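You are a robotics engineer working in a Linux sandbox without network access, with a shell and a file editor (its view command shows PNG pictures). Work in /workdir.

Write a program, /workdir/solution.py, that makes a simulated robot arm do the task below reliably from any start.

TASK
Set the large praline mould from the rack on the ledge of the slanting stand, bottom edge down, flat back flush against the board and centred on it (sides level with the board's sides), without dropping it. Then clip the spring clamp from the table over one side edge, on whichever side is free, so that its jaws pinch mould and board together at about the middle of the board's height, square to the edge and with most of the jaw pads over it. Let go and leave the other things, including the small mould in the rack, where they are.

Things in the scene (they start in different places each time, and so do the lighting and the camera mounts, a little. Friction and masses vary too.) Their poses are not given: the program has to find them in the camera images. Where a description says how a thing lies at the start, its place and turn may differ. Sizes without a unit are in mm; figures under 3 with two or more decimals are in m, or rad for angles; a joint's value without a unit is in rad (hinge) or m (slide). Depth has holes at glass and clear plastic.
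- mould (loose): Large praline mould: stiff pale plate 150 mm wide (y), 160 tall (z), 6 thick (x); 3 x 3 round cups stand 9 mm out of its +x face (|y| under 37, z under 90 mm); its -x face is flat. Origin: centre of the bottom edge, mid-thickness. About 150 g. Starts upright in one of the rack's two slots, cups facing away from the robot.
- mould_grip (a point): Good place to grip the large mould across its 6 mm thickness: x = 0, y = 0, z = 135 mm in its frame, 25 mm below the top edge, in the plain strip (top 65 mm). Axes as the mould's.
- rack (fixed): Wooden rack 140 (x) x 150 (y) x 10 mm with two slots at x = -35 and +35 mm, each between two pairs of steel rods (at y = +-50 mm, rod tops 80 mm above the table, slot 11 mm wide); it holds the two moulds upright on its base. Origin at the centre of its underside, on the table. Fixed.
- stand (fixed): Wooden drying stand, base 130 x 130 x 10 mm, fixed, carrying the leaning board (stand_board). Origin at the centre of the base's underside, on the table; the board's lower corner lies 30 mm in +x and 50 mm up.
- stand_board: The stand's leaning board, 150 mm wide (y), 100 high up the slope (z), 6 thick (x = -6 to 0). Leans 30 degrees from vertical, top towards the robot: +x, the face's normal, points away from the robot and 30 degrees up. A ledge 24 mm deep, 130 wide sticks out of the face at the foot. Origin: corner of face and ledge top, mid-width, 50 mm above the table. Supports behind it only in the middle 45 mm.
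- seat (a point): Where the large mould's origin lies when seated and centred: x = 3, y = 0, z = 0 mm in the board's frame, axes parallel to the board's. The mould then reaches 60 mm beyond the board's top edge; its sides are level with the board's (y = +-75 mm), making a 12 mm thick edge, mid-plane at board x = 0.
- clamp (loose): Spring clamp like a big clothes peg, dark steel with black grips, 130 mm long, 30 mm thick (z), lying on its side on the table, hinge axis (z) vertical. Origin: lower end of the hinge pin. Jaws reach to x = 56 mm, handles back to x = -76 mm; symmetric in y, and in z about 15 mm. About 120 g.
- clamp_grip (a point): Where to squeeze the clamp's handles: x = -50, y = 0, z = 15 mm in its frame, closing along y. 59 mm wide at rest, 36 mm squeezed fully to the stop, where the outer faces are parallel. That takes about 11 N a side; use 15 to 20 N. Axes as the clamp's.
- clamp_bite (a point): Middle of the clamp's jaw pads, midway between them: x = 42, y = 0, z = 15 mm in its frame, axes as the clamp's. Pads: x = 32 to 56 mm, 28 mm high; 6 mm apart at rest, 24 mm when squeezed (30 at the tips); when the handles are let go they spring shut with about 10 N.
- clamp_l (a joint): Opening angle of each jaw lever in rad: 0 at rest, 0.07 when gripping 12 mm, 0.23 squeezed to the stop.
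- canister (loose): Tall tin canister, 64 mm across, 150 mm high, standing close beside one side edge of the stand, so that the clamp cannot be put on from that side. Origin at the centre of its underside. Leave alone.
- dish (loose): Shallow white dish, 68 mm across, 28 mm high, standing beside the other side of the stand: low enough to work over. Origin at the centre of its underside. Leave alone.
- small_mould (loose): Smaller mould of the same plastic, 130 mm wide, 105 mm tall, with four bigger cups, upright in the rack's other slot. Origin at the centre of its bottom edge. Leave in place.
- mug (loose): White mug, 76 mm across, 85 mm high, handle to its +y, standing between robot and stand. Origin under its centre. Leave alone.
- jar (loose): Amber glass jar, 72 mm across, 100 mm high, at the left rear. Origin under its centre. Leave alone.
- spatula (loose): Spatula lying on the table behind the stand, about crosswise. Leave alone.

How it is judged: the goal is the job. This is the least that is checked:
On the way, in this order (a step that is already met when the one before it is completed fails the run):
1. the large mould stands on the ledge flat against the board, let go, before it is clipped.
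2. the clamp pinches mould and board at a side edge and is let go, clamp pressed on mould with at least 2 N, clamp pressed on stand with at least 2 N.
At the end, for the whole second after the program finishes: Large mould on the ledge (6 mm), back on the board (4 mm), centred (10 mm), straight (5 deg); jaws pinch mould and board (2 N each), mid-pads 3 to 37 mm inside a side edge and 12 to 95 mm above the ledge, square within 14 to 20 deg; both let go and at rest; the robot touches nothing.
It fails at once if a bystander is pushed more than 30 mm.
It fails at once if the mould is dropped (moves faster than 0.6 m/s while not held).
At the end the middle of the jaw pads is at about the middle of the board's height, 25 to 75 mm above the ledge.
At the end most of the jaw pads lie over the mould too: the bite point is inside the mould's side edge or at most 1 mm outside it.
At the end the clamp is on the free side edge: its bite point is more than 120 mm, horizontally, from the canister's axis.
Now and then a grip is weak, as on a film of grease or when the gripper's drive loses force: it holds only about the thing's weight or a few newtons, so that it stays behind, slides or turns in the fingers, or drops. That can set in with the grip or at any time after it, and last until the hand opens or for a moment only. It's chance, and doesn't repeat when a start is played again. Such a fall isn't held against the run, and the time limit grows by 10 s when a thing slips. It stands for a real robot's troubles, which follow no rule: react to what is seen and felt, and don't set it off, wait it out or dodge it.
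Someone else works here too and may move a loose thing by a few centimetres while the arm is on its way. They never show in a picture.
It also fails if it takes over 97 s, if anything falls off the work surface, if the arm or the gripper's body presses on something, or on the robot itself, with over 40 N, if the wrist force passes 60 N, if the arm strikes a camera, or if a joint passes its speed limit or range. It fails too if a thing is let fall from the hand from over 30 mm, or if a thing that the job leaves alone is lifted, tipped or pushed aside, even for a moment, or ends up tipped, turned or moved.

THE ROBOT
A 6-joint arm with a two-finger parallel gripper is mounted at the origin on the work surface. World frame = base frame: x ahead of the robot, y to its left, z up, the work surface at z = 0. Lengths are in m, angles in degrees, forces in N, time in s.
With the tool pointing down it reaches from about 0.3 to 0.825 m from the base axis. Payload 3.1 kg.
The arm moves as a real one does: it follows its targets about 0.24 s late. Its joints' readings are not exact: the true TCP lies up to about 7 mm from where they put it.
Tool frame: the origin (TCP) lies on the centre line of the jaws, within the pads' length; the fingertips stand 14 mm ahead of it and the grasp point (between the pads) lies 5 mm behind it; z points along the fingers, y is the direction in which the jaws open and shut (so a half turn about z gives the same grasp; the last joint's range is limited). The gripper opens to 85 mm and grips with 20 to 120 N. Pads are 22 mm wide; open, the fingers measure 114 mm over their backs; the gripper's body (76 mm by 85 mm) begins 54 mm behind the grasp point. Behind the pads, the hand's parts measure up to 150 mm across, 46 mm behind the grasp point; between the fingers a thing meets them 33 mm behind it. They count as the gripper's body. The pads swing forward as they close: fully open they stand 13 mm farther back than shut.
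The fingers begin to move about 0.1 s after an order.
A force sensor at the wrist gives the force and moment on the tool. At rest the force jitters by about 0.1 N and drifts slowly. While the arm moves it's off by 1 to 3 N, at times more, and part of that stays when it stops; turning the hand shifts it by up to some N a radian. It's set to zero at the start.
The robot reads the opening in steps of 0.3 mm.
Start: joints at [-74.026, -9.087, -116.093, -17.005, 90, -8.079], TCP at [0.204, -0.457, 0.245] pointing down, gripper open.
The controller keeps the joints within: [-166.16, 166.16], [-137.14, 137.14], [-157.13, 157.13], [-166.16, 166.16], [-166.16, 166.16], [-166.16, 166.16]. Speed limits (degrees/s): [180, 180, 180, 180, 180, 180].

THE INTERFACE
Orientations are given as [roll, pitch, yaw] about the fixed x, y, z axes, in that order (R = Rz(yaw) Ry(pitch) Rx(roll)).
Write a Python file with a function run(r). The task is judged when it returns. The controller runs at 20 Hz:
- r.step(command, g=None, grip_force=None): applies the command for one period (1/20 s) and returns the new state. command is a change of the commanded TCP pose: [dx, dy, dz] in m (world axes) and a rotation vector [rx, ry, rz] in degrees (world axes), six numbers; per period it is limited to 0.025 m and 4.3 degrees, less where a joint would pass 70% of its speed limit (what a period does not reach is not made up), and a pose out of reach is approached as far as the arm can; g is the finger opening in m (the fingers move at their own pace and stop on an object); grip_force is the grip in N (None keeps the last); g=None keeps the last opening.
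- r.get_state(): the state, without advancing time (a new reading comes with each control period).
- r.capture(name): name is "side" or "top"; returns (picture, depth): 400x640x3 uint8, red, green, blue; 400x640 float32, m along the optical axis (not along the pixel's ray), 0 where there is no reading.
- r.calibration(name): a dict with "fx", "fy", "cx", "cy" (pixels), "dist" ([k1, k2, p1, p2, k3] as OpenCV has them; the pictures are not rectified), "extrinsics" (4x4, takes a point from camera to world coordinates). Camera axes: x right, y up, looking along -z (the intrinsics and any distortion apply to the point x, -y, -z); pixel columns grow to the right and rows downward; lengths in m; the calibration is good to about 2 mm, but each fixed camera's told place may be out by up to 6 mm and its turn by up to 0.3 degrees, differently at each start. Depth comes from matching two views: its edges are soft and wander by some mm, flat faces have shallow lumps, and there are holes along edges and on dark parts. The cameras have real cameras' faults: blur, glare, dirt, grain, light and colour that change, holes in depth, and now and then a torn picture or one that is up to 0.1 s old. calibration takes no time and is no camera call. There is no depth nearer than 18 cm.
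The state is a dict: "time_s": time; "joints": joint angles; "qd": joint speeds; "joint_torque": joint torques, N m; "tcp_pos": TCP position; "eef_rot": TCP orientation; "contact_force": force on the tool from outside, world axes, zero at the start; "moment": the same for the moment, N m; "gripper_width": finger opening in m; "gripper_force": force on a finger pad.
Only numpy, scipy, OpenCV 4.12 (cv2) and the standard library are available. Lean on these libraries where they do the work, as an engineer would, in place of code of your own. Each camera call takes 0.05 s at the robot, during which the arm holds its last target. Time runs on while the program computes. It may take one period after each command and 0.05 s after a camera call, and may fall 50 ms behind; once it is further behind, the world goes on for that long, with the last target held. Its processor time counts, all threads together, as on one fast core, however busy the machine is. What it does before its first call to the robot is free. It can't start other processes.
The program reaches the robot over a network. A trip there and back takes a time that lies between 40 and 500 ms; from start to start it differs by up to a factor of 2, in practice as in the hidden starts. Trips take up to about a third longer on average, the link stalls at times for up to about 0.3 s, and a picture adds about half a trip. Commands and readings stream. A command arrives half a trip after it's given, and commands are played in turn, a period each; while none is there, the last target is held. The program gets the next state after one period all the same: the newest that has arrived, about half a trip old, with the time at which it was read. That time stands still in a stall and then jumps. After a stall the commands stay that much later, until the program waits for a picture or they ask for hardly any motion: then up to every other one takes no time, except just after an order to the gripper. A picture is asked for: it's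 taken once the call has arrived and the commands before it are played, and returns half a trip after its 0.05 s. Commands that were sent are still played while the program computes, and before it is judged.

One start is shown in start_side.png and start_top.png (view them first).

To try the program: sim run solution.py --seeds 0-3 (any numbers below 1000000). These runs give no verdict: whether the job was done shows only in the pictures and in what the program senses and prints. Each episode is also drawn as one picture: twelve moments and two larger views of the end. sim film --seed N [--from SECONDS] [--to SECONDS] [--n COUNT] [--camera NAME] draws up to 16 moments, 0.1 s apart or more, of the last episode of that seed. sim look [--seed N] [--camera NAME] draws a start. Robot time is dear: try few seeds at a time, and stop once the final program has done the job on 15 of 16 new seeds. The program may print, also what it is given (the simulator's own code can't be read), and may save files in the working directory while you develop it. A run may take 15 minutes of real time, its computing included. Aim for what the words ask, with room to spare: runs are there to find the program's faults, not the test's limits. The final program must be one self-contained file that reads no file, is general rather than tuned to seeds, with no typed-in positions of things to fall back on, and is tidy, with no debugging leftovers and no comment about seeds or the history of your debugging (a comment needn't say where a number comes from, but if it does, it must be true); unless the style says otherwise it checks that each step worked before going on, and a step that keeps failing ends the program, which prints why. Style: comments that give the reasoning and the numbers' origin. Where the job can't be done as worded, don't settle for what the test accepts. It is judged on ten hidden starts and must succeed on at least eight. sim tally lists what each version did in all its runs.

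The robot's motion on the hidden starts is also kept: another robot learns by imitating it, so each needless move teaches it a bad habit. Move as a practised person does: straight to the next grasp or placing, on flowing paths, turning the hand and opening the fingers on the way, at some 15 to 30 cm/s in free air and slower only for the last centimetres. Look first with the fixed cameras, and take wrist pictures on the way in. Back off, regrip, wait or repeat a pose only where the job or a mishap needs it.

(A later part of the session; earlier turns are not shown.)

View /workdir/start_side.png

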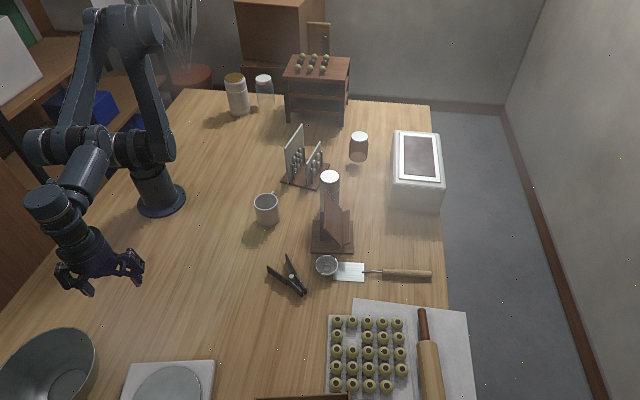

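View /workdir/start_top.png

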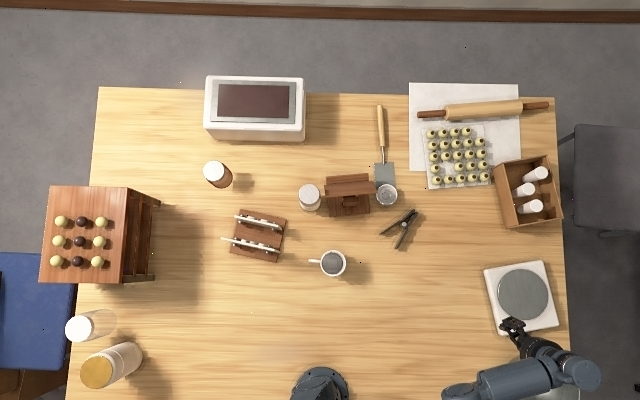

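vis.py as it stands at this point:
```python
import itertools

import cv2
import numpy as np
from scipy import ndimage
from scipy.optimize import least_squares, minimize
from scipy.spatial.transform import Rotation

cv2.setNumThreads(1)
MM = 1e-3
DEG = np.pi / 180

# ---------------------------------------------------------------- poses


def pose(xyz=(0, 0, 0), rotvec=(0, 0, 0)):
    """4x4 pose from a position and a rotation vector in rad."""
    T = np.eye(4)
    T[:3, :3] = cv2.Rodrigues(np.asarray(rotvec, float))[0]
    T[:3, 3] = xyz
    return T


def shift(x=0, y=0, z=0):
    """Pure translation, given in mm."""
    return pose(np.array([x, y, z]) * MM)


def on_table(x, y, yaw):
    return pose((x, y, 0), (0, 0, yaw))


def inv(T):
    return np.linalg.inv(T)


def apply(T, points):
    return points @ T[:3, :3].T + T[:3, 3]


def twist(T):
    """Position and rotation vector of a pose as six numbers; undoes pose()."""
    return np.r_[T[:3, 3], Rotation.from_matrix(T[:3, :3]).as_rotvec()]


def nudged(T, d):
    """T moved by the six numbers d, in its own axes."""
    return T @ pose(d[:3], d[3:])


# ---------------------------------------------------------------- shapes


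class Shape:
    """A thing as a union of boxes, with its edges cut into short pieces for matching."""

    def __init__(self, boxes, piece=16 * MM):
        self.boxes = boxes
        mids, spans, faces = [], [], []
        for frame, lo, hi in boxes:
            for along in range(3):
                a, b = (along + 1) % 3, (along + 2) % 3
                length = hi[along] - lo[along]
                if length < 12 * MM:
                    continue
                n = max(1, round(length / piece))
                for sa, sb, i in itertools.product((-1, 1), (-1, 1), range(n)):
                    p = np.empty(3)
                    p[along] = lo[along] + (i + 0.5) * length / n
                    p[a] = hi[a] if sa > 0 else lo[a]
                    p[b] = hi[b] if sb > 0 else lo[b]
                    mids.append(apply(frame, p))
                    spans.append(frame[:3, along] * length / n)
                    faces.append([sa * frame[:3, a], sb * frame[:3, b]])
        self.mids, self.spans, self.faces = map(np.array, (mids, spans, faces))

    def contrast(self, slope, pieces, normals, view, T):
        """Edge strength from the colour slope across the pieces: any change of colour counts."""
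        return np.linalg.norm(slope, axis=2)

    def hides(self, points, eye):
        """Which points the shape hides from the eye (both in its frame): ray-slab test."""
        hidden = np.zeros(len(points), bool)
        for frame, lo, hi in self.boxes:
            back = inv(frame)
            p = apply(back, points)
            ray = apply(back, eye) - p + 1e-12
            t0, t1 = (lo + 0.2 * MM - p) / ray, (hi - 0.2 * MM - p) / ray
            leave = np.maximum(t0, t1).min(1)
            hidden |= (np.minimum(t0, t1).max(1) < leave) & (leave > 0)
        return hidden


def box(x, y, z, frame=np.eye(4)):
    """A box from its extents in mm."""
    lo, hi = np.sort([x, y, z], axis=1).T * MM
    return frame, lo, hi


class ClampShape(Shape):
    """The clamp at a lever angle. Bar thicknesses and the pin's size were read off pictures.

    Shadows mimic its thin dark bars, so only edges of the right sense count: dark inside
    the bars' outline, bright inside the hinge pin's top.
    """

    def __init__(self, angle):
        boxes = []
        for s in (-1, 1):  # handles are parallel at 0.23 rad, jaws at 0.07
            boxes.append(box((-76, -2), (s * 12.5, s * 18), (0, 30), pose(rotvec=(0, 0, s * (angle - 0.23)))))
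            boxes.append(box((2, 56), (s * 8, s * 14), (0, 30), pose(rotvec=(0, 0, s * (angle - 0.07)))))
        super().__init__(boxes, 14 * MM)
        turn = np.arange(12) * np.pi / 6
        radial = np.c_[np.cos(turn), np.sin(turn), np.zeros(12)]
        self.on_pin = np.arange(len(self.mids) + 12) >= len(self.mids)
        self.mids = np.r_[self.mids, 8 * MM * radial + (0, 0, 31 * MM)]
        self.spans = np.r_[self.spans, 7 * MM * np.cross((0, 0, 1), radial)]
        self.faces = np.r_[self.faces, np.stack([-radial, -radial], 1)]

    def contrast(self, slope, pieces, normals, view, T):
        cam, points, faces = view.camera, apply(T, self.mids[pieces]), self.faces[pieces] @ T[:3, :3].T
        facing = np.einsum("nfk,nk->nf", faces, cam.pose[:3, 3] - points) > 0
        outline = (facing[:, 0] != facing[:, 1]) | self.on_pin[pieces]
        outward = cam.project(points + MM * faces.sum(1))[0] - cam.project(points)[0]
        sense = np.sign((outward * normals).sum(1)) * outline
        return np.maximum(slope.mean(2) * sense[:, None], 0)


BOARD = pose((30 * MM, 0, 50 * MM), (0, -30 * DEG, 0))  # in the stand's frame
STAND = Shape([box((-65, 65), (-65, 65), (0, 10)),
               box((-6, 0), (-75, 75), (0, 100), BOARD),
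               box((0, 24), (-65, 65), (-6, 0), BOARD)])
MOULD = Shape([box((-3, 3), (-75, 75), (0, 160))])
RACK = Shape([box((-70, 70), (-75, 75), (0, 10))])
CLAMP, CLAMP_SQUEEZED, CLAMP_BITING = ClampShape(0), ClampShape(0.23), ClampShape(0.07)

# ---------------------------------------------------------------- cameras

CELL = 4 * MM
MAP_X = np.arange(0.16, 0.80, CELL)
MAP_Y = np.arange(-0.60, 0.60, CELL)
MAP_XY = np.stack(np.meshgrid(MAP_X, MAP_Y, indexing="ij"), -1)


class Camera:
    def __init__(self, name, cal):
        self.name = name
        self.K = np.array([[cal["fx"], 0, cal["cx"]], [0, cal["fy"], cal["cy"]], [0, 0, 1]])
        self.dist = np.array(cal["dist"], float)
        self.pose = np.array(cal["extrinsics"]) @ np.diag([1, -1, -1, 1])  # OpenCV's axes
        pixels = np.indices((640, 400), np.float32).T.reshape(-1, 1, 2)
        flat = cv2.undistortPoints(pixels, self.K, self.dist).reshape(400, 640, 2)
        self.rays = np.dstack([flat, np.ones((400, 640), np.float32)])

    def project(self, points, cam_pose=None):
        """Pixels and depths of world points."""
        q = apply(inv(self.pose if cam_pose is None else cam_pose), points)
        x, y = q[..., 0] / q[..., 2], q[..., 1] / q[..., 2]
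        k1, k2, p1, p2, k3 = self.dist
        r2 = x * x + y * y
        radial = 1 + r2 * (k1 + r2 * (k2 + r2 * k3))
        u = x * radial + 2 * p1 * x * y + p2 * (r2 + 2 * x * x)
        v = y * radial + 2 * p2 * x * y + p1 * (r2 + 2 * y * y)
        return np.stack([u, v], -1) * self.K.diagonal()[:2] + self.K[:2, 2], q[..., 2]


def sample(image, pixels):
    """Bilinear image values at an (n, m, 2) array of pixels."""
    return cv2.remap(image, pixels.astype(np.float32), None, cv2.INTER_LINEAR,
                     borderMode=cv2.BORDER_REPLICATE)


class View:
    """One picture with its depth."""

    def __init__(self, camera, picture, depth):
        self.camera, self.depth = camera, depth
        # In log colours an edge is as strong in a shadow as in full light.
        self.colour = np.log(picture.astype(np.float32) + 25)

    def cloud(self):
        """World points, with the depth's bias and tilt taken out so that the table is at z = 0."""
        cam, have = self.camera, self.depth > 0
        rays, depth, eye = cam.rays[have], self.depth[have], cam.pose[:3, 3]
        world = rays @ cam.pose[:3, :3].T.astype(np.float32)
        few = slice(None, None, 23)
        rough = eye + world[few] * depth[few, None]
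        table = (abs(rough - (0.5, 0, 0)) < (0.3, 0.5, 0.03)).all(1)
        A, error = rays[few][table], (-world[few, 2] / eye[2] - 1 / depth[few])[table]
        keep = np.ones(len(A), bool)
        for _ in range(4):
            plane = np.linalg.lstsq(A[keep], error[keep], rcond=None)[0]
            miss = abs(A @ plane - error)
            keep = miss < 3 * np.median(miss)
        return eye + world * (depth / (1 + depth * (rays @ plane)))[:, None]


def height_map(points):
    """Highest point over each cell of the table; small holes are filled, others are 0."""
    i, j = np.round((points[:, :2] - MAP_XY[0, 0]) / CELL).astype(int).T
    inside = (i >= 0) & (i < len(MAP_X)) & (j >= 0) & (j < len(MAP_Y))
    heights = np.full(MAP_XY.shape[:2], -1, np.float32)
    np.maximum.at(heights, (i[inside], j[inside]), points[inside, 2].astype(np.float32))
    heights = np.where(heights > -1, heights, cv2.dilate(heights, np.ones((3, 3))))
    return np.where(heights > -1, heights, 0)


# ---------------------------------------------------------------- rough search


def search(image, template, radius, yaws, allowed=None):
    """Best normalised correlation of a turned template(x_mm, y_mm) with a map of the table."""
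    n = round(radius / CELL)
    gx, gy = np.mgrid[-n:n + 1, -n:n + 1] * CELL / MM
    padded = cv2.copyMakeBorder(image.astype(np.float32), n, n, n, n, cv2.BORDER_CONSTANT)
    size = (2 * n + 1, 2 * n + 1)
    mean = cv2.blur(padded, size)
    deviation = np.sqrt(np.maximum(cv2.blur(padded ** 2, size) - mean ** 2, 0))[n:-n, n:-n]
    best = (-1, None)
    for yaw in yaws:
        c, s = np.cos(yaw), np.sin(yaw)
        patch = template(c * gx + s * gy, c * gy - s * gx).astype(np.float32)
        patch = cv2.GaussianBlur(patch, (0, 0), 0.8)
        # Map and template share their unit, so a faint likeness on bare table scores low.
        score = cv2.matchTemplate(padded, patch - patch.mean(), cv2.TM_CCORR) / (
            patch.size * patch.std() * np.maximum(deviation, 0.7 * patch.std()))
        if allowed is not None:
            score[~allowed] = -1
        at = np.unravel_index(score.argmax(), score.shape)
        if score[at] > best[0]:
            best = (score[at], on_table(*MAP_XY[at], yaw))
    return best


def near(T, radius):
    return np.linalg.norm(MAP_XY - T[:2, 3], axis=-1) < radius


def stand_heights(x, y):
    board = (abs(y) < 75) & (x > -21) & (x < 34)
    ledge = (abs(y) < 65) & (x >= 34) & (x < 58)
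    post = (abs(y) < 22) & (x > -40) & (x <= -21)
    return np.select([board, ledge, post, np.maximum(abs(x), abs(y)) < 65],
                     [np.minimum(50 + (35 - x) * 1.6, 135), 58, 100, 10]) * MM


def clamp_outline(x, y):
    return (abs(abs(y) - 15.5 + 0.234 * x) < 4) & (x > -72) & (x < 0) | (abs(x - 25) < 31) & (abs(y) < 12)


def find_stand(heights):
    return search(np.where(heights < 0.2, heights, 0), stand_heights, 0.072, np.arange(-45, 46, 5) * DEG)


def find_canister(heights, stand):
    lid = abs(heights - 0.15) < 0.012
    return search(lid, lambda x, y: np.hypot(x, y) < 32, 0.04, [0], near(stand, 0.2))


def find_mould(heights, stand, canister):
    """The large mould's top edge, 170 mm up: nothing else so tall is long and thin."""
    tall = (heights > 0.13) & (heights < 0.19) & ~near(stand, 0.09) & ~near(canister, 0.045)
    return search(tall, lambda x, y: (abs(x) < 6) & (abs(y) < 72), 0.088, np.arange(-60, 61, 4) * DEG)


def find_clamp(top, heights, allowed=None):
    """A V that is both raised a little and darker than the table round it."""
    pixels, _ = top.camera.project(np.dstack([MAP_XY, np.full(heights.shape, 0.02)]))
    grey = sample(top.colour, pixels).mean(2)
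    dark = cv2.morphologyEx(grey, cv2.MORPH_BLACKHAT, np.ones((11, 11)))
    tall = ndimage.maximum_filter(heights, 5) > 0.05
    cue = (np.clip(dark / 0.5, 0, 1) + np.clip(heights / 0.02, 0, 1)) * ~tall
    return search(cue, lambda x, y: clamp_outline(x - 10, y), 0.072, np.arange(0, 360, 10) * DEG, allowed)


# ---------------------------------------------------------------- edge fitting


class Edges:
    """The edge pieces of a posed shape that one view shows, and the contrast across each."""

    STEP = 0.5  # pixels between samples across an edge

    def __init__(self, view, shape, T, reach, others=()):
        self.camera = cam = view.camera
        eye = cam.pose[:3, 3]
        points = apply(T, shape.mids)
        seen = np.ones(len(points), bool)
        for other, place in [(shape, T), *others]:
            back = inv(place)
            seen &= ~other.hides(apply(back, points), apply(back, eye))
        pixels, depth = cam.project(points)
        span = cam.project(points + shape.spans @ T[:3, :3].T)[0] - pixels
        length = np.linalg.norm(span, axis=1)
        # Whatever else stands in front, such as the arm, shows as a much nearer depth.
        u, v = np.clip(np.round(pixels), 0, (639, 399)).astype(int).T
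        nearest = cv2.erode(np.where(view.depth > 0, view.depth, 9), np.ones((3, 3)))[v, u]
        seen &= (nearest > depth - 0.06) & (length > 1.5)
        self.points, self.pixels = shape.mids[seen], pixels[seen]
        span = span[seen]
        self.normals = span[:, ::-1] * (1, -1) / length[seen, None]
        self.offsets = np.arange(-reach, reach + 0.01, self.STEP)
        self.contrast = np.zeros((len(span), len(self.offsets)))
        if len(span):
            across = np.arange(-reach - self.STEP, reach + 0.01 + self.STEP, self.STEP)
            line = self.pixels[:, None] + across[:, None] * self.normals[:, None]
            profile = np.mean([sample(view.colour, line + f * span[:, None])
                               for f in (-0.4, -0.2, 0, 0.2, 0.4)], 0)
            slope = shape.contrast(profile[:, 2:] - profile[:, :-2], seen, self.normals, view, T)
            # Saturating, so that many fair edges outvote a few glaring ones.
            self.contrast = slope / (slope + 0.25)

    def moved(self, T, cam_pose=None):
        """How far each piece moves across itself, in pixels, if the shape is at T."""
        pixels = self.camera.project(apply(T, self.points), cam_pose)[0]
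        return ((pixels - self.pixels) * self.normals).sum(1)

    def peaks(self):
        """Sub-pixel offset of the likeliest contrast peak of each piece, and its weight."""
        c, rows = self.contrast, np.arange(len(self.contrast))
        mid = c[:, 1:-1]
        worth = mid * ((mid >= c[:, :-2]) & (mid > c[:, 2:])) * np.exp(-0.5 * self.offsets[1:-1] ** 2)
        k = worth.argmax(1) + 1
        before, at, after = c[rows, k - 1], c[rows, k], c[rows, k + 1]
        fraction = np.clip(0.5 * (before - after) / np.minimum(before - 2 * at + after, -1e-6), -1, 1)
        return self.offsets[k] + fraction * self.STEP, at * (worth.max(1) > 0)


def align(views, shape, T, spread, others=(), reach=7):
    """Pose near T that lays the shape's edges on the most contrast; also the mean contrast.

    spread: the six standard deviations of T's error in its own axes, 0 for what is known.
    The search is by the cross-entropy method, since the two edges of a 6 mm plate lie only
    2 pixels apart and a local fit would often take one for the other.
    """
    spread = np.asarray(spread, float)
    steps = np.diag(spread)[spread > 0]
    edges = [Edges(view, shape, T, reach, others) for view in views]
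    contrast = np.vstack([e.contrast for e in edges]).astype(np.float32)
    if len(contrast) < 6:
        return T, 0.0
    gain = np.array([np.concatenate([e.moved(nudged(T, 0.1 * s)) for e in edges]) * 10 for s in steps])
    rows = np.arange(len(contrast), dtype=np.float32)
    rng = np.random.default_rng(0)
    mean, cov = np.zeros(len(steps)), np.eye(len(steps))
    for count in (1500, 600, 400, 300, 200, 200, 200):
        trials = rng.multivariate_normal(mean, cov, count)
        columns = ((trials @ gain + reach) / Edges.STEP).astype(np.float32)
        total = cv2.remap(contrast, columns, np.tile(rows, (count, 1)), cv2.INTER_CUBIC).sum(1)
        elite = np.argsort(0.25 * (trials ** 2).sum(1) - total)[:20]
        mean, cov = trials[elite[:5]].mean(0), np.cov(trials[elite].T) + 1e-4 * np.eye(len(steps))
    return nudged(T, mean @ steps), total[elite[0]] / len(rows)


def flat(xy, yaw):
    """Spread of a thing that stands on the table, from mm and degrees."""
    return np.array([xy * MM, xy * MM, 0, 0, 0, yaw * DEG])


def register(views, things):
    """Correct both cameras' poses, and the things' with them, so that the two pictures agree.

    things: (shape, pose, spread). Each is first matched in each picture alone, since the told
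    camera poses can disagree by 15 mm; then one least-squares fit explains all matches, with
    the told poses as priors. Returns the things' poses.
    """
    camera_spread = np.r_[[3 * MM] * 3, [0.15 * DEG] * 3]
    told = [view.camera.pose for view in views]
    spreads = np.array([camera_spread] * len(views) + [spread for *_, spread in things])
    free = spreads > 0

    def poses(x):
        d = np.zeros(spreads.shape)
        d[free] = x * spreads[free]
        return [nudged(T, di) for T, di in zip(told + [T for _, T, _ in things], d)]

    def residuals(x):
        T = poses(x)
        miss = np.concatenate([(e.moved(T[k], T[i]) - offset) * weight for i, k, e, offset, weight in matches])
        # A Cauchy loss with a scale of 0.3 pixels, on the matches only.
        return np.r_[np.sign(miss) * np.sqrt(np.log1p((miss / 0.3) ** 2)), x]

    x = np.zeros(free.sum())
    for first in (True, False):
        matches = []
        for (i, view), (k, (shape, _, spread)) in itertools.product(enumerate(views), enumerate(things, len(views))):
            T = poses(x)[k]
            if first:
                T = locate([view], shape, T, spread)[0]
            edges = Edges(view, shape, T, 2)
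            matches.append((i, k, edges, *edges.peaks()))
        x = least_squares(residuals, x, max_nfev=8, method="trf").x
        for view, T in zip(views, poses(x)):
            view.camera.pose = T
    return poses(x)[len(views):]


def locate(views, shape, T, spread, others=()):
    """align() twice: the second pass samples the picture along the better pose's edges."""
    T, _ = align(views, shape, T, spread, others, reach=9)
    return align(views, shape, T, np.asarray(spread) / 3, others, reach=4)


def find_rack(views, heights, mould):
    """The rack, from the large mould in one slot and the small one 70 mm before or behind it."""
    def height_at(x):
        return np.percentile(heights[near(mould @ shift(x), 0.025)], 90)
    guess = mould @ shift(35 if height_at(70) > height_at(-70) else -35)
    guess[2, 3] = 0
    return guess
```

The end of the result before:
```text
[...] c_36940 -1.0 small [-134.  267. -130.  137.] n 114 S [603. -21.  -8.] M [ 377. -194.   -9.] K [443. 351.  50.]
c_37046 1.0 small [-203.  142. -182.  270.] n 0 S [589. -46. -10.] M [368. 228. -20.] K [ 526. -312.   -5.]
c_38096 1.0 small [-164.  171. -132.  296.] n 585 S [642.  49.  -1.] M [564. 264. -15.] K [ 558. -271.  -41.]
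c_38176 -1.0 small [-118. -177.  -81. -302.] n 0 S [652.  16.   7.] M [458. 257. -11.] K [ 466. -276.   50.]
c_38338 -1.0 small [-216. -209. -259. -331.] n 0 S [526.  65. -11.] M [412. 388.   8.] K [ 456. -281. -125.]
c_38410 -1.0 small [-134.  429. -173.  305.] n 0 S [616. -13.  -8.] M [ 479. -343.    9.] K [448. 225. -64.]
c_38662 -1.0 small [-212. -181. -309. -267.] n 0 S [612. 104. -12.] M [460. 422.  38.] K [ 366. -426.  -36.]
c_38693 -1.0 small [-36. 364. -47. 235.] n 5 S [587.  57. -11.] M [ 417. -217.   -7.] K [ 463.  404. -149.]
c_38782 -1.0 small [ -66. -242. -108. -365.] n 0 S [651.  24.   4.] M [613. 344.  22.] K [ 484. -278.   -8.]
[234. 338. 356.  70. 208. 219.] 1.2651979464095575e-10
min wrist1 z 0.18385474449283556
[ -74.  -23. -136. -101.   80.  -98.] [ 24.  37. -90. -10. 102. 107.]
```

```bash
cd /workdir; python3 - <<'E'
s=open('vis.py').read()
a=s.index('class View:'); b=s.index('def height_map')
s=s[:a]+'''class View:
    """One picture with its depth."""

    def __init__(self, camera, picture, depth):
        self.camera, self.depth = camera, depth
        # In log colours an edge is as strong in a shadow as in full light.
        self.colour = cv2.log(picture.astype(np.float32) + 25)
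        self.nearest = cv2.erode(np.where(depth > 0, depth, np.float32(9)), np.ones((3, 3)))

    def shows(self, points):
        """False where something, such as the arm, stands well in front of the world points."""
        pixels, depth = self.camera.project(points)
        u, v = np.moveaxis(np.clip(np.round(pixels), 0, (639, 399)).astype(int), -1, 0)
        return self.nearest[v, u] > depth - 0.06

    def cloud(self):
        """World points, with the depth's bias and tilt taken out so that the table is at z = 0."""
        cam, have = self.camera, self.depth > 0
        rays, depth, eye = cam.rays[have], self.depth[have], cam.pose[:3, 3]
        world = rays @ cam.pose[:3, :3].T.astype(np.float32)
        few = slice(None, None, 23)
        rough = eye + world[few] * depth[few, None]
        table = (abs(rough - (0.5, 0, 0)) < (0.3, 0.5, 0.03)).all(1)
        A, error = rays[few][table], (-world[few, 2] / eye[2] - 1 / depth[few])[table]
        keep = np.ones(len(A), bool)
        for _ in range(4):
            plane = np.linalg.lstsq(A[keep], error[keep], rcond=None)[0]
            miss = abs(A @ plane - error)
            keep = miss < 3 * np.median(miss)
        return eye + world * (depth / (1 + depth * (rays @ plane)))[:, None]


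'''+s[b:]
a=s.index('        # Whatever else stands'); b=s.index('        self.points, self.pixels')
s=s[:a]+'        seen &= view.shows(points) & (length > 1.5)\n'+s[b:]
s=s.replace("pixels, depth = cam.project(points)\n        span","pixels = cam.project(points)[0]\n        span")
a=s.index('def find_clamp'); b=s.index('# ---------------------------------------------------------------- edge')
s=s[:a]+'''def find_clamp(views, allowed=None):
    """A V on the table that is both raised a little and darker than what is round it."""
    plane = np.dstack([MAP_XY, np.full(MAP_XY.shape[:2], 0.02)])
    cue, weight = 0, 1e-6
    for view, trust in zip(views, (1, 0.3)):  # the side view smears the clamp's 30 mm walls
        grey = sample(view.colour, view.camera.project(plane)[0]).mean(2)
        dark = cv2.morphologyEx(grey, cv2.MORPH_BLACKHAT, np.ones((11, 11)))
        points = view.cloud()
        raised = height_map(points[points[:, 2] < 0.05])
        free = ndimage.minimum_filter(view.shows(plane), 3) * trust
        cue = cue + free * (np.clip(dark / 0.5, 0, 1) + np.clip(raised / 0.02, 0, 1))
        weight = weight + free
    score, T = search(cue / weight, lambda x, y: clamp_outline(x - 10, y), 0.072,
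                      np.arange(0, 360, 10) * DEG, allowed)
    return score, T @ shift(10)


'''+s[b:]
open('vis.py','w').write(s)
E
cat > act.py <<'E'


# ---------------------------------------------------------------- the arm

PERIOD = 0.05
SPEED = 0.26  # m/s in free air
TURN_SPEED = 72 * DEG  # per s; the controller's cap is 86 degrees/s
DOWN = pose(rotvec=(np.pi, 0, 0))
# The commanded pose at the start, as given; the yaw is joint 1 minus joint 6.
START = on_table(0.204, -0.457, -65.95 * DEG) @ shift(z=245) @ DOWN


class Mishap(Exception):
    """A step went wrong, the hand is empty, and another try makes sense."""


class GiveUp(Exception):
    """The job can't go on."""


def coords(T):
    """A hand pose as position, two tilts and a yaw.

    Straight lines in these never pass through a yaw of 180 degrees, where joint 6 ends.
    """
    return np.r_[T[:3, 3], Rotation.from_matrix((T @ DOWN)[:3, :3]).as_euler("XYZ")]


def from_coords(c):
    return pose(c[:3], Rotation.from_euler("XYZ", c[3:]).as_rotvec()) @ DOWN


def stroke(a, b, speed):
    """Steps, one a period, of a straight move from pose a to b with smooth ramps."""
    delta = coords(b) - coords(a)
    cruise = max(np.linalg.norm(delta[:3]) / speed, np.linalg.norm(delta[3:]) / TURN_SPEED)
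    ramp = np.hanning(round(np.clip(cruise, 0.25, 0.5) / PERIOD) + 2)[1:-1]
    profile = np.convolve(np.ones(int(cruise / PERIOD) + 1), ramp)
    return np.outer(profile / profile.sum(), delta)


def periods_within(steps, distance):
    """How many of the first steps stay within a distance."""
    return int((np.linalg.norm(np.cumsum(steps[:, :3], 0), axis=1) <= distance).sum())


def backed(T, height):
    """The hand pose T drawn back along the fingers until the TCP is at a height, if it is lower."""
    return T @ pose((0, 0, max(height - T[2, 3], 0) / T[2, 2]))


class Arm:
    def __init__(self, robot):
        self.robot = robot
        self.target = START
        self.opening, self.squeeze = None, None

    @property
    def state(self):
        return self.robot.get_state()

    @property
    def tcp(self):
        state = self.state
        return pose(state["tcp_pos"], Rotation.from_euler("xyz", state["eef_rot"], degrees=True).as_rotvec())

    @property
    def width(self):
        return self.state["gripper_width"]

    @property
    def wrench(self):
        state = self.state
        return np.r_[state["contact_force"], state["moment"]]

    @property
    def lag(self):
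        return np.linalg.norm(self.state["tcp_pos"] - self.target[:3, 3])

    def send(self, T):
        turn = Rotation.from_matrix(T[:3, :3] @ self.target[:3, :3].T).as_rotvec(degrees=True)
        self.robot.step(np.r_[T[:3, 3] - self.target[:3, 3], turn], self.opening, self.squeeze)
        self.target = T

    def wait(self, seconds, until=lambda: False):
        """Hold the target for at most so long; True if the condition came about."""
        for _ in range(round(seconds / PERIOD)):
            if until():
                return True
            self.send(self.target)
        return until()

    def follow(self, steps, stop=None):
        """Play the steps; False if the stop condition cut them short."""
        for c in coords(self.target) + np.cumsum(steps, 0):
            self.send(from_coords(c))
            if stop and stop():
                return False
        return True

    def move(self, T, speed=SPEED, stop=None):
        return self.follow(stroke(self.target, T, speed), stop)

    def travel(self, goal, height, leave, arrive, stop=None):
        """Back off to a height, cross, and come in along the fingers, as one flowing path.

        The crossing, with all of the turning, starts once the hand has backed off by `leave`
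        and ends when it has `arrive` still to go.
        """
        out, over = backed(self.target, height), backed(goal, height)
        up, across, down = (stroke(a, b, SPEED) for a, b in ((self.target, out), (out, over), (over, goal)))
        cross_at = periods_within(up, leave) if up.any() else 0
        down_at = max(cross_at + len(across) - len(down) + periods_within(down[::-1], arrive), cross_at)
        steps = np.zeros((max(len(up), cross_at + len(across), down_at + len(down)), 6))
        for at, part in ((0, up), (cross_at, across), (down_at, down)):
            steps[at:at + len(part)] += part
        return self.follow(np.trim_zeros(steps, "b", axis=0), stop)

    def halt(self):
        """Take back the part of the target that the arm has not yet reached."""
        self.move(self.tcp)

    def pushed(self, limit):
        """A stop condition: the force has changed by more than a limit from what it is now."""
        before = self.wrench[:3]
        return lambda: np.linalg.norm(self.wrench[:3] - before) > limit

    def close(self, squeeze, expected):
        """Close the fingers; True if they come to hold something of the expected width firmly."""
        self.opening, self.squeeze = 0.0, squeeze
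        return self.wait(1.2, lambda: abs(self.width - expected) < 2.5 * MM
                         and self.state["gripper_force"] > 0.6 * squeeze)

    def open(self, width):
        """Open at 70 mm/s, so that what is held is let down, not flicked."""
        for self.opening in np.arange(self.width + 3.5 * MM, width, 3.5 * MM):
            self.send(self.target)
        self.opening = width
        self.wait(0.6, lambda: self.width > width - 6 * MM)


# ---------------------------------------------------------------- the job

MOULD_GRIP = shift(z=130)  # the TCP lies 5 mm beyond the grasp point
CLAMP_GRIP = shift(-49, 0, 20)  # fingertips about 8 mm above the table: the TCP may be 7 mm out
BITE = shift(42, 0, 15)
BITE_DEPTH = 17  # mm inside the edge: pads wholly on from 10, tips on the cups from 24
CARRY_MOULD, CARRY = 0.325, 0.245  # TCP heights: the mould clears the canister, the hand the seated mould
SQUEEZED = 35 * MM


def spread(mm, degrees):
    return np.r_[np.array(mm) * MM, np.array(degrees) * DEG]


def turned(x=0, y=0, z=0):
    """Pure rotation, given as a rotation vector in degrees."""
    return pose(rotvec=np.array([x, y, z]) * DEG)


def deviation(nominal, T):
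    """T in the frame `nominal`: position in mm and rotation vector in degrees."""
    d = twist(inv(nominal) @ T)
    return d[:3] / MM, d[3:] / DEG


class Job:
    def __init__(self, robot, cameras):
        self.robot, self.cameras, self.arm = robot, cameras, Arm(robot)

    def look(self, names=("top", "side")):
        return [View(self.cameras[name], *self.robot.capture(name)) for name in names]

    def look_at_rest(self):
        """Pictures of what the hand holds, and the TCP pose that goes with them."""
        self.arm.wait(1.0, lambda: self.arm.lag < 3 * MM)
        return self.look(), self.arm.tcp

    def survey(self):
        """Find everything, and make the two cameras agree on it."""
        for _ in range(3):
            views = self.look()
            clouds = [view.cloud() for view in views]
            from_top, self.heights = height_map(clouds[0]), height_map(np.vstack(clouds))
            s1, stand = find_stand(from_top)
            s2, canister = find_canister(from_top, stand)
            s3, mould = find_mould(self.heights, stand, canister)
            s4, clamp = find_clamp(views)
            if min(s1, s2, s3, s4) > 0.5:
                break
        else:
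            raise GiveUp("stand, canister, mould and clamp are not all to be seen")
        self.stand, self.mould, self.rack, self.clamp = register(views, [
            (STAND, stand, flat(7, 3)),
            (MOULD, mould @ shift(z=10), spread((7, 7, 0), (0, 1, 3))),
            (RACK, find_rack(views, self.heights, mould), flat(7, 3)),
            (CLAMP, clamp, flat(7, 4))])
        self.board = self.stand @ BOARD
        self.seat = self.board @ shift(3)
        self.free_side = -np.sign((inv(self.stand) @ canister)[1, 3])
        self.fixtures = [(STAND, self.stand)]
        self.heights[self.heights > 0.3] = 0
        self.heights[near(START, 0.12)] = 0  # the hand itself
        self.heights[near(self.seat @ shift(z=100), 0.09)] = 0.19  # the mould, once it is there
        note('scene',fmt(self.stand),fmt(self.mould),fmt(self.clamp),self.free_side,np.round([s1,s2,s3,s4],2),S=self.stand,M=self.mould,K=self.clamp,Rk=self.rack,cams=[c.pose for c in self.cameras.values()]) #D

    def headroom(self, T, radius):
        """The rise from T after which a thing of that radius can go on at 45 degrees, any way."""
        beyond = np.maximum(np.linalg.norm(MAP_XY - T[:2, 3], axis=-1) - radius, 0)
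        return max((self.heights - beyond).max() + 0.03 - T[2, 3], 0.01)

    # -------- the mould

    def is_seated(self, mould):
        (x, y, z), turn = deviation(self.seat, mould)
        return abs(x) < 3.5 and abs(y) < 6 and abs(z) < 4.5 and np.linalg.norm(turn) < 4

    def find_mould_near(self, views, T):
        """The mould resting in the rack or on the ledge, where it can only have slid sideways."""
        fits = [locate(views, MOULD, T @ shift(y=y), spread((2, 8, 1), (0.3, 1, 0.7)), self.fixtures)
                for y in (0, -25, 25)]
        mould, contrast = max(fits, key=lambda fit: fit[1])
        note('mould',fmt(inv(T)@mould),[round(float(f[1]),2) for f in fits],T=mould,shape='MOULD') #D
        return mould if contrast > 0.3 else None

    def find_lost_mould(self):
        self.arm.opening = 45 * MM
        self.arm.wait(0.5)  # for it to come to rest
        for _ in range(2):
            views = self.look()
            for place in (self.seat, self.mould):
                mould = self.find_mould_near(views, place)
                if mould is not None:
                    self.mould = mould
                    return
        raise GiveUp("the mould is neither in the rack nor on the stand; lying flat, it is too wide to grip")

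    def grip_mould(self):
        """Grip the mould's top strip; returns the hand's pose in the mould's frame."""
        arm = self.arm
        grip = MOULD_GRIP @ turned(z=-90) @ DOWN
        arm.opening = 45 * MM
        arm.travel(self.mould @ shift(z=75) @ grip, 0.215, 0.06, 0.03)
        # It may have been moved meanwhile; the hand now hides it from above.
        self.mould = first(self.find_mould_near(self.look(["side"]), self.mould), self.mould)
        if not arm.move(self.mould @ grip, 0.14, arm.pushed(12)):
            arm.halt()
            raise Mishap("the fingers struck the mould")
        arm.wait(0.6, lambda: arm.lag < 12 * MM)
        for _ in range(2):
            if arm.close(30, 6 * MM):
                return grip
            arm.open(30 * MM)
        raise Mishap("no firm grip on the mould")

    def held_mould(self, grip):
        """The hand's pose in the mould's frame as the cameras see it, which takes in their
        offset from the arm as well as any sliding in the fingers."""
        for _ in range(3):
            views, tcp = self.look_at_rest()
            fits = [locate(views, MOULD, tcp @ inv(grip) @ shift(z=-slid), spread((4, 5, 6), (2, 1, 0.5)),
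                           self.fixtures) for slid in (0, 15, 30)]
            mould, contrast = max(fits, key=lambda fit: fit[1])
            note('held',fmt(grip@inv(tcp)@mould),[round(float(f[1]),2) for f in fits],T=mould,shape='MOULD') #D
            if contrast > 0.3:
                return inv(mould) @ tcp
        raise GiveUp("the mould in the hand is not to be seen")

    def feel_for_seat(self, rest):
        """Creep towards the board and down the slope, each way until it is felt."""
        arm = self.arm
        normal, across, slope = self.board[:3, :3].T
        ways = {"board": normal, "ledge": slope}
        for _ in range(round(1.5 / PERIOD)):
            load = arm.wrench - rest
            # The foot's push on the board has a lever of 0.35 m, so the moment tells it best.
            felt = {"board": -load[3:] @ across > 0.25, "ledge": load[:3] @ slope > 3}
            step = np.zeros(3)
            for name, way in list(ways.items()):
                if felt[name]:
                    step += way * ((arm.tcp - arm.target)[:3, 3] @ way)
                    del ways[name]
                    note(name,load) #D
                else:
                    step -= way * 12 * MM * PERIOD
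            arm.send(pose(step) @ arm.target)
            if not ways:
                return True
        return False

    def seat_mould(self):
        arm = self.arm
        grip = self.grip_mould()

        def lost():
            return arm.width < 3 * MM

        # Until the cameras have checked it, keep 12 mm clear of the board and the canister.
        hover = self.seat @ shift(12, 12 * self.free_side, 40)
        height = CARRY if abs(deviation(self.seat, self.mould)[0][1]) < 60 and self.mould[2, 3] > 0.03 else CARRY_MOULD
        if arm.travel(hover @ grip, height if height == CARRY_MOULD else 0, 0.10, 0.10, lost):
            grip = self.held_mould(grip)
            # Foot first: pressed at the grip, above the board's top, the foot would lever off.
            rest = arm.wrench
            arm.move(self.seat @ shift(3, 0, 7) @ turned(y=2) @ grip, 0.1, lost)
            if not lost() and not self.feel_for_seat(rest):
                note('notfelt') #D
                grip = self.held_mould(grip)
                if abs(deviation(self.seat, arm.tcp @ inv(grip))[0]).max() > 8:
                    raise GiveUp("the mould does not come to rest on the ledge")
        if lost():
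            self.find_lost_mould()
            if not self.is_seated(self.mould):
                raise Mishap("the mould slipped from the fingers")
        else:
            note('release',fmt(inv(self.seat)@arm.tcp@inv(grip))) #D
            arm.open(22 * MM)
            self.mould = self.seat

    # -------- the clamp

    def clip_pose(self, height):
        """The clamp's pose on the free edge with its bite so many mm above the ledge."""
        side = self.free_side
        return self.board @ shift(0, side * (75 - BITE_DEPTH), height) @ turned(z=-90 * side) @ inv(BITE)

    def bite_height(self):
        """Mid-board, or up to 15 mm more if the hand would brush the small mould's top edge."""
        small = self.rack @ shift(-35 * np.sign((inv(self.rack) @ self.rack_mould)[0, 3]))
        edge = np.linspace((3, -70, 115), (3, 70, 115), 29) * MM
        x, y, z = apply(inv(self.clip_pose(50) @ CLAMP_GRIP) @ small, edge).T / MM
        # Half the hand's width against the distance behind the TCP, for an opening of 64 mm.
        room = np.interp(abs(y) - 6, (47, 65, 70), (25, 45, 90))
        return 50 + np.clip((z - room)[(abs(x) < 28) & (abs(y) < 76)].max(initial=0), 0, 15)

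    def clamp_grip(self):
        """Of the two ways round to grip the clamp, the one with less turning within joint 6's range."""
        def cost(grip):
            pick, clip = coords(self.clamp @ grip), coords(self.clip_pose(50) @ grip)
            joint6 = np.arctan2(pick[1], pick[0]) - 8 * DEG - pick[5]
            return (abs(pick[5] - coords(self.arm.target)[5]) + abs(clip[5] - pick[5])
                    + 100 * (abs(joint6) > 150 * DEG))
        return min((CLAMP_GRIP @ turned(z=z) @ DOWN for z in (0, 180)), key=cost)

    def find_clamp_on_table(self, views, radius):
        """The better of a fit where the clamp was last and one where a fresh search puts it."""
        starts = (self.clamp, find_clamp(views, near(self.clamp, radius))[1])
        fits = [locate(views, CLAMP, T, flat(6, 4), self.fixtures + [(MOULD, self.mould)]) for T in starts]
        clamp, contrast = max(fits, key=lambda fit: fit[1])
        note('clamp',fmt(inv(self.clamp)@clamp),fmt(inv(self.clamp)@starts[1]),[round(float(f[1]),2) for f in fits],T=clamp,shape='CLAMP') #D
        return clamp if contrast > 0.15 else None

    def grip_clamp(self):
        arm = self.arm
        grip = self.clamp_grip()
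        arm.opening = 85 * MM
        hover = self.clamp @ shift(z=55) @ grip
        arm.travel(hover, CARRY, 0.045, self.headroom(hover, 0.08))
        views = self.look()
        self.mould = first(self.find_mould_near(views, self.seat), self.mould)
        if not self.is_seated(self.mould):
            raise Mishap("the mould is not seated")
        clamp = self.find_clamp_on_table(views, 0.07)
        if clamp is None:
            raise GiveUp("no clamp")
        if np.linalg.norm(deviation(self.clamp @ grip, clamp @ grip)[0]) > 5:
            arm.move(clamp @ shift(z=45) @ grip)
        self.clamp = clamp
        if not arm.move(self.clamp @ shift(z=-2) @ grip, 0.08, arm.pushed(8)):
            arm.halt()
            raise Mishap("a finger struck the clamp")
        arm.wait(0.6, lambda: arm.lag < 8 * MM)
        # The pads swing forward as they squeeze: rise with them instead of pressing on the table.
        arm.opening, arm.squeeze = 0.0, 20
        arm.move(self.clamp @ shift(z=2) @ grip)
        for _ in range(2):
            if arm.close(20, SQUEEZED):
                return grip
            arm.open(80 * MM)
        raise Mishap("no firm grip on the clamp")

    def held_clamp(self, grip):
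        views, tcp = self.look_at_rest()
        others = self.fixtures + [(MOULD, self.mould)]
        fits = [locate(views, CLAMP_SQUEEZED, tcp @ inv(grip) @ CLAMP_GRIP @ turned(y=droop) @ inv(CLAMP_GRIP),
                       spread((5, 4, 4), (0.5, 3, 0.5)), others) for droop in (0, 10, 20)]
        clamp, contrast = max(fits, key=lambda fit: fit[1])
        note('heldclamp',fmt(inv(BITE)@grip@inv(tcp)@clamp@BITE),[round(float(f[1]),2) for f in fits],T=clamp,shape='CLAMP_SQUEEZED') #D
        return inv(clamp) @ tcp

    def clip(self):
        arm = self.arm
        grip = self.grip_clamp()

        def slack():
            return abs(arm.width - SQUEEZED) > 5 * MM

        if not arm.travel(self.clip_pose(200) @ grip, CARRY, self.headroom(arm.target, 0.12), 0.02, slack):
            raise GiveUp("slack")
        grip = self.held_clamp(grip)
        h=self.bite_height()
        note('h',h) #D
        arm.follow(blend(stroke(arm.target, self.clip_pose(200) @ grip, SPEED), stroke(self.clip_pose(200) @ grip, self.clip_pose(h) @ grip, 0.13)), slack)
        self.held_clamp(grip)
        arm.open(64 * MM)
        arm.move(arm.target @ shift(z=-90))
        views = self.look()
        clamp, contrast = locate(views, CLAMP_BITING, self.clip_pose(h), spread((4, 2, 5), (0.5, 4, 1)), self.fixtures + [(MOULD, self.mould)])
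        note('end',fmt(inv(self.clip_pose(h)@BITE)@clamp@BITE),contrast,T=clamp,shape='CLAMP_BITING') #D
        self.find_mould_near(views,self.seat) #D
        arm.wait(3); views=self.look() #D
        clamp, contrast = locate(views, CLAMP_BITING, self.clip_pose(h), spread((4, 2, 5), (0.5, 4, 1)), self.fixtures + [(MOULD, self.mould)]) #D
        note('end2',fmt(inv(self.clip_pose(h)@BITE)@clamp@BITE),contrast) #D

    def run(self):
        self.survey()
        self.rack_mould = self.mould
        for _ in range(6):
            try:
                if not self.is_seated(self.mould):
                    self.seat_mould()
                return self.clip()
            except Mishap as why:
                print("Trying again:", why)
        raise GiveUp("too many mishaps")


def blend(a, b):
    steps = np.zeros((max(len(a), len(b)), 6))
    steps[:len(a)] += a
    steps[:len(b)] += b
    return steps


def first(*options):
    return next(option for option in options if option is not None)


def run(r):
    cameras = {name: Camera(name, r.calibration(name)) for name in ("top", "side")}
    try:
        Job(r, cameras).run()
    except GiveUp as why:
        print("Stopped:", why)
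E
python3 -c "import numpy; print(numpy.__version__)"; cat vis.py act.py devtail.py > dev.py; sim run dev.py --seeds 2-5
```

```text
2.3.5
seed 2: ran (28.29 s, 0.75 s of it while the program computed)
  peaks (forces smoothed over 0.04 s; joint_speed as a share of its limit): {'wrist_N': 15.85, 'joint_speed': 0.4}; upsets: ['clamp was moved 19 mm at 12.5 s']
  printed:
    id 36124
      0.8 scene [518.1  20.9   0.    0.    0.  -10.2] [ 381.5 -268.2   10.    -0.    -0.1  -19.5] [ 420.7  235.5    0.    -0.    -0.  -168.6] -1.0 [0.94 0.85 0.82 0.73]
      2.8 mould [-0.2  0.8 -0.2  0.2 -0.3  0.5] [0.57, 0.57, 0.57]
      7.9 held [ 9.1 10.3 -6.7  1.7 -0.4 -0.4] [0.63, 0.63, 0.53]
      9.3 board [ 1.299  0.126  1.051 -0.033 -0.39   0.017]
      9.4 ledge [ 0.656  0.739  4.695 -0.066 -0.74   0.038]
      9.5 release [-1.8  0.7  0.8  0.   1.6 -0. ]
     13.2 mould [ 0.2  0.4  0.5  0.1  0.1 -0.5] [0.62, 0.64, 0.63]
     13.3 clamp [-13.8  13.8   0.    0.    0.    2.8] [  9.3  23.8   0.    0.    0.  -51.5] [0.3, 0.17]
     19.7 heldclamp [ 12.5 -10.3  -7.    0.3   2.2  -0.3] [0.35, 0.31, 0.17]
     19.7 h 50.0
     22.0 heldclamp [ 1.5  1.7 -4.4  0.2  1.   0. ] [0.32, 0.32, 0.24]
     23.6 end [ -5.5  -5.4 -11.2   0.5   5.3  -1.9] 0.26307794
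     23.6 mould [ 1.  -0.3  0.5 -0.1 -0.2 -0.2] [0.62, 0.62, 0.62]
     27.0 end2 [ -4.9  -4.3 -15.8   0.3   8.5  -1.5] 0.2855098
seed 3: ran (28.32 s, 0.76 s of it while the program computed)
  peaks (forces smoothed over 0.04 s; joint_speed as a share of its limit): {'wrist_N': 27.56, 'joint_speed': 0.41}; upsets: ['clamp was moved 25 mm at 8.5 s']
  printed:
    id 37427
      0.7 scene [567.4  73.    0.    0.    0.    2. ] [ 443.9 -249.2   10.    -0.    -0.1  -14.3] [461.2 287.5   0.    0.    0.   40.5] -1.0 [0.93 0.85 0.85 0.75]
      2.8 mould [-0.  -0.8  0.1 -0.2  0.   0.2] [0.61, 0.61, 0.61]
      8.0 held [ 6.2  0.4 -4.6  0.  -0.1 -0.4] [0.68, 0.69, 0.53]
      9.4 board [ 0.213  0.156  0.576  0.008 -0.329  0.063]
      9.6 ledge [ 2.37   0.05   5.042  0.033 -1.421  0.064]
      9.7 release [-2.1  0.8 -0.3  0.   1.6  0.1]
     13.6 mould [-0.6  1.1 -0.5  0.2  0.4 -0.4] [0.67, 0.67, 0.67]
     13.7 clamp [ 1.  17.9  0.   0.   0.  -4.4] [ -34.6   39.9    0.    -0.    -0.  -100.5] [0.25, 0.12]
     19.7 heldclamp [-1.6 -3.4 -9.2  0.2  3.4  0.7] [0.37, 0.37, 0.28]
     19.7 h 50.0
     22.0 heldclamp [-0.2 -1.8  2.6  0.2 -1.2  0.2] [0.33, 0.31, 0.23]
     23.5 end [-6.7 -7.  -6.4  0.1  5.6 -2.8] 0.2203967
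     23.6 mould [-0.1  0.8 -0.2  0.1  0.3 -0.2] [0.63, 0.64, 0.63]
     26.9 end2 [ -7.   -4.5 -16.9   0.5   8.3  -2.6] 0.23837978
seed 4: ran (28.38 s, 0.82 s of it while the program computed)
  peaks (forces smoothed over 0.04 s; joint_speed as a share of its limit): {'wrist_N': 27.03, 'joint_speed': 0.52}
  printed:
    id 35087
      0.7 scene [628.8   0.3   0.    0.    0.  -10.6] [ 485.2 -218.    10.    -0.    -0.   -14.1] [567.  270.6   0.    0.    0.  -79.1] -1.0 [0.92 0.85 0.83 0.82]
      3.1 mould [-0.4 -0.   0.  -0.2  0.2  0.1] [0.63, 0.63, 0.49]
      8.2 held [ 3.3  0.4  0.2  0.4 -0.4 -0.2] [0.58, 0.58, 0.48]
      9.8 board [ 1.057 -0.496  1.622 -0.18  -0.567  0.087]
      9.9 ledge [-0.49  -0.721  8.336 -0.268 -1.139  0.153]
     10.0 release [-0.3  0.3  1.5 -0.   1.4  0. ]
     13.1 mould [ 1.1 -0.6  0.1 -0.1 -0.3 -0.1] [0.6, 0.6, 0.6]
     13.3 clamp [-0.7 -0.4  0.   0.   0.  -0.6] [ 4.1 -2.1  0.   0.   0.  -0.9] [0.26, 0.26]
     19.7 heldclamp [-5.2 -0.2 -1.3  0.3 -0.3  0.2] [0.35, 0.33, 0.21]
     19.7 h 50.0
     22.0 heldclamp [ 0.8 -0.6 -0.6  0.1  0.4  0. ] [0.3, 0.29, 0.2]
     23.6 end [ -8.9  -3.4 -11.6   0.    9.   -1.1] 0.2285895
     23.6 mould [ 1.2 -1.2 -0.1 -0.3 -0.3  0.5] [0.61, 0.61, 0.61]
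     27.0 end2 [ -8.6  -3.6 -12.2   0.3   9.3  -1.5] 0.27192196
seed 5: ran (35.76 s, 0.48 s of it while the program computed)
  peaks (forces smoothed over 0.04 s; joint_speed as a share of its limit): {'wrist_N': 4.19, 'joint_speed': 0.51}
  printed:
    id 35976
      1.0 scene [ 605.4 -101.2    0.     0.     0.   -12.5] [ 472.4 -249.7   10.     0.     0.1  -17. ] [583.  206.7   0.    0.    0.    4.8] -1.0 [0.93 0.88 0.85 0.72]
      3.2 mould [-0.2 -0.7 -0.2  0.  -0.   0.4] [0.56, 0.56, 0.56]
      6.4 mould [-5.4  0.3  0.8 -0.1 -0.7  0.2] [0.34, 0.32, 0.26]
    Trying again: the mould slipped from the fingers
      7.7 mould [ 0.4 -0.8  0.4 -0.  -0.3  0.1] [0.3, 0.33, 0.29]
    Trying again: no firm grip on the mould
     13.2 mould [ 0.4 -0.6  0.2 -0.   0.9  0.2] [0.37, 0.39, 0.32]
    Trying again: no firm grip on the mould
     18.6 mould [-0.5 -0.3  0.  -0.1  0.2  0.3] [0.4, 0.4, 0.28]
    Trying again: no firm grip on the mould
     24.1 mould [ 0.  -0.3 -0.  -0.   0.2  0. ] [0.4, 0.4, 0.38]
    Trying again: no firm grip on the mould
     29.6 mould [ 0.4 -0.9  0.2 -0.   0.4  0.1] [0.37, 0.38, 0.35]
    Trying again: no firm grip on the mould
    Stopped: too many mishaps
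seed 2 drawn, picture: /workdir/pics/film_26_2.png
seed 3 drawn, picture: /workdir/pics/film_26_3.png
seed 4 drawn, picture: /workdir/pics/film_26_4.png
seed 5 drawn, picture: /workdir/pics/film_26_5.png
4 run
```

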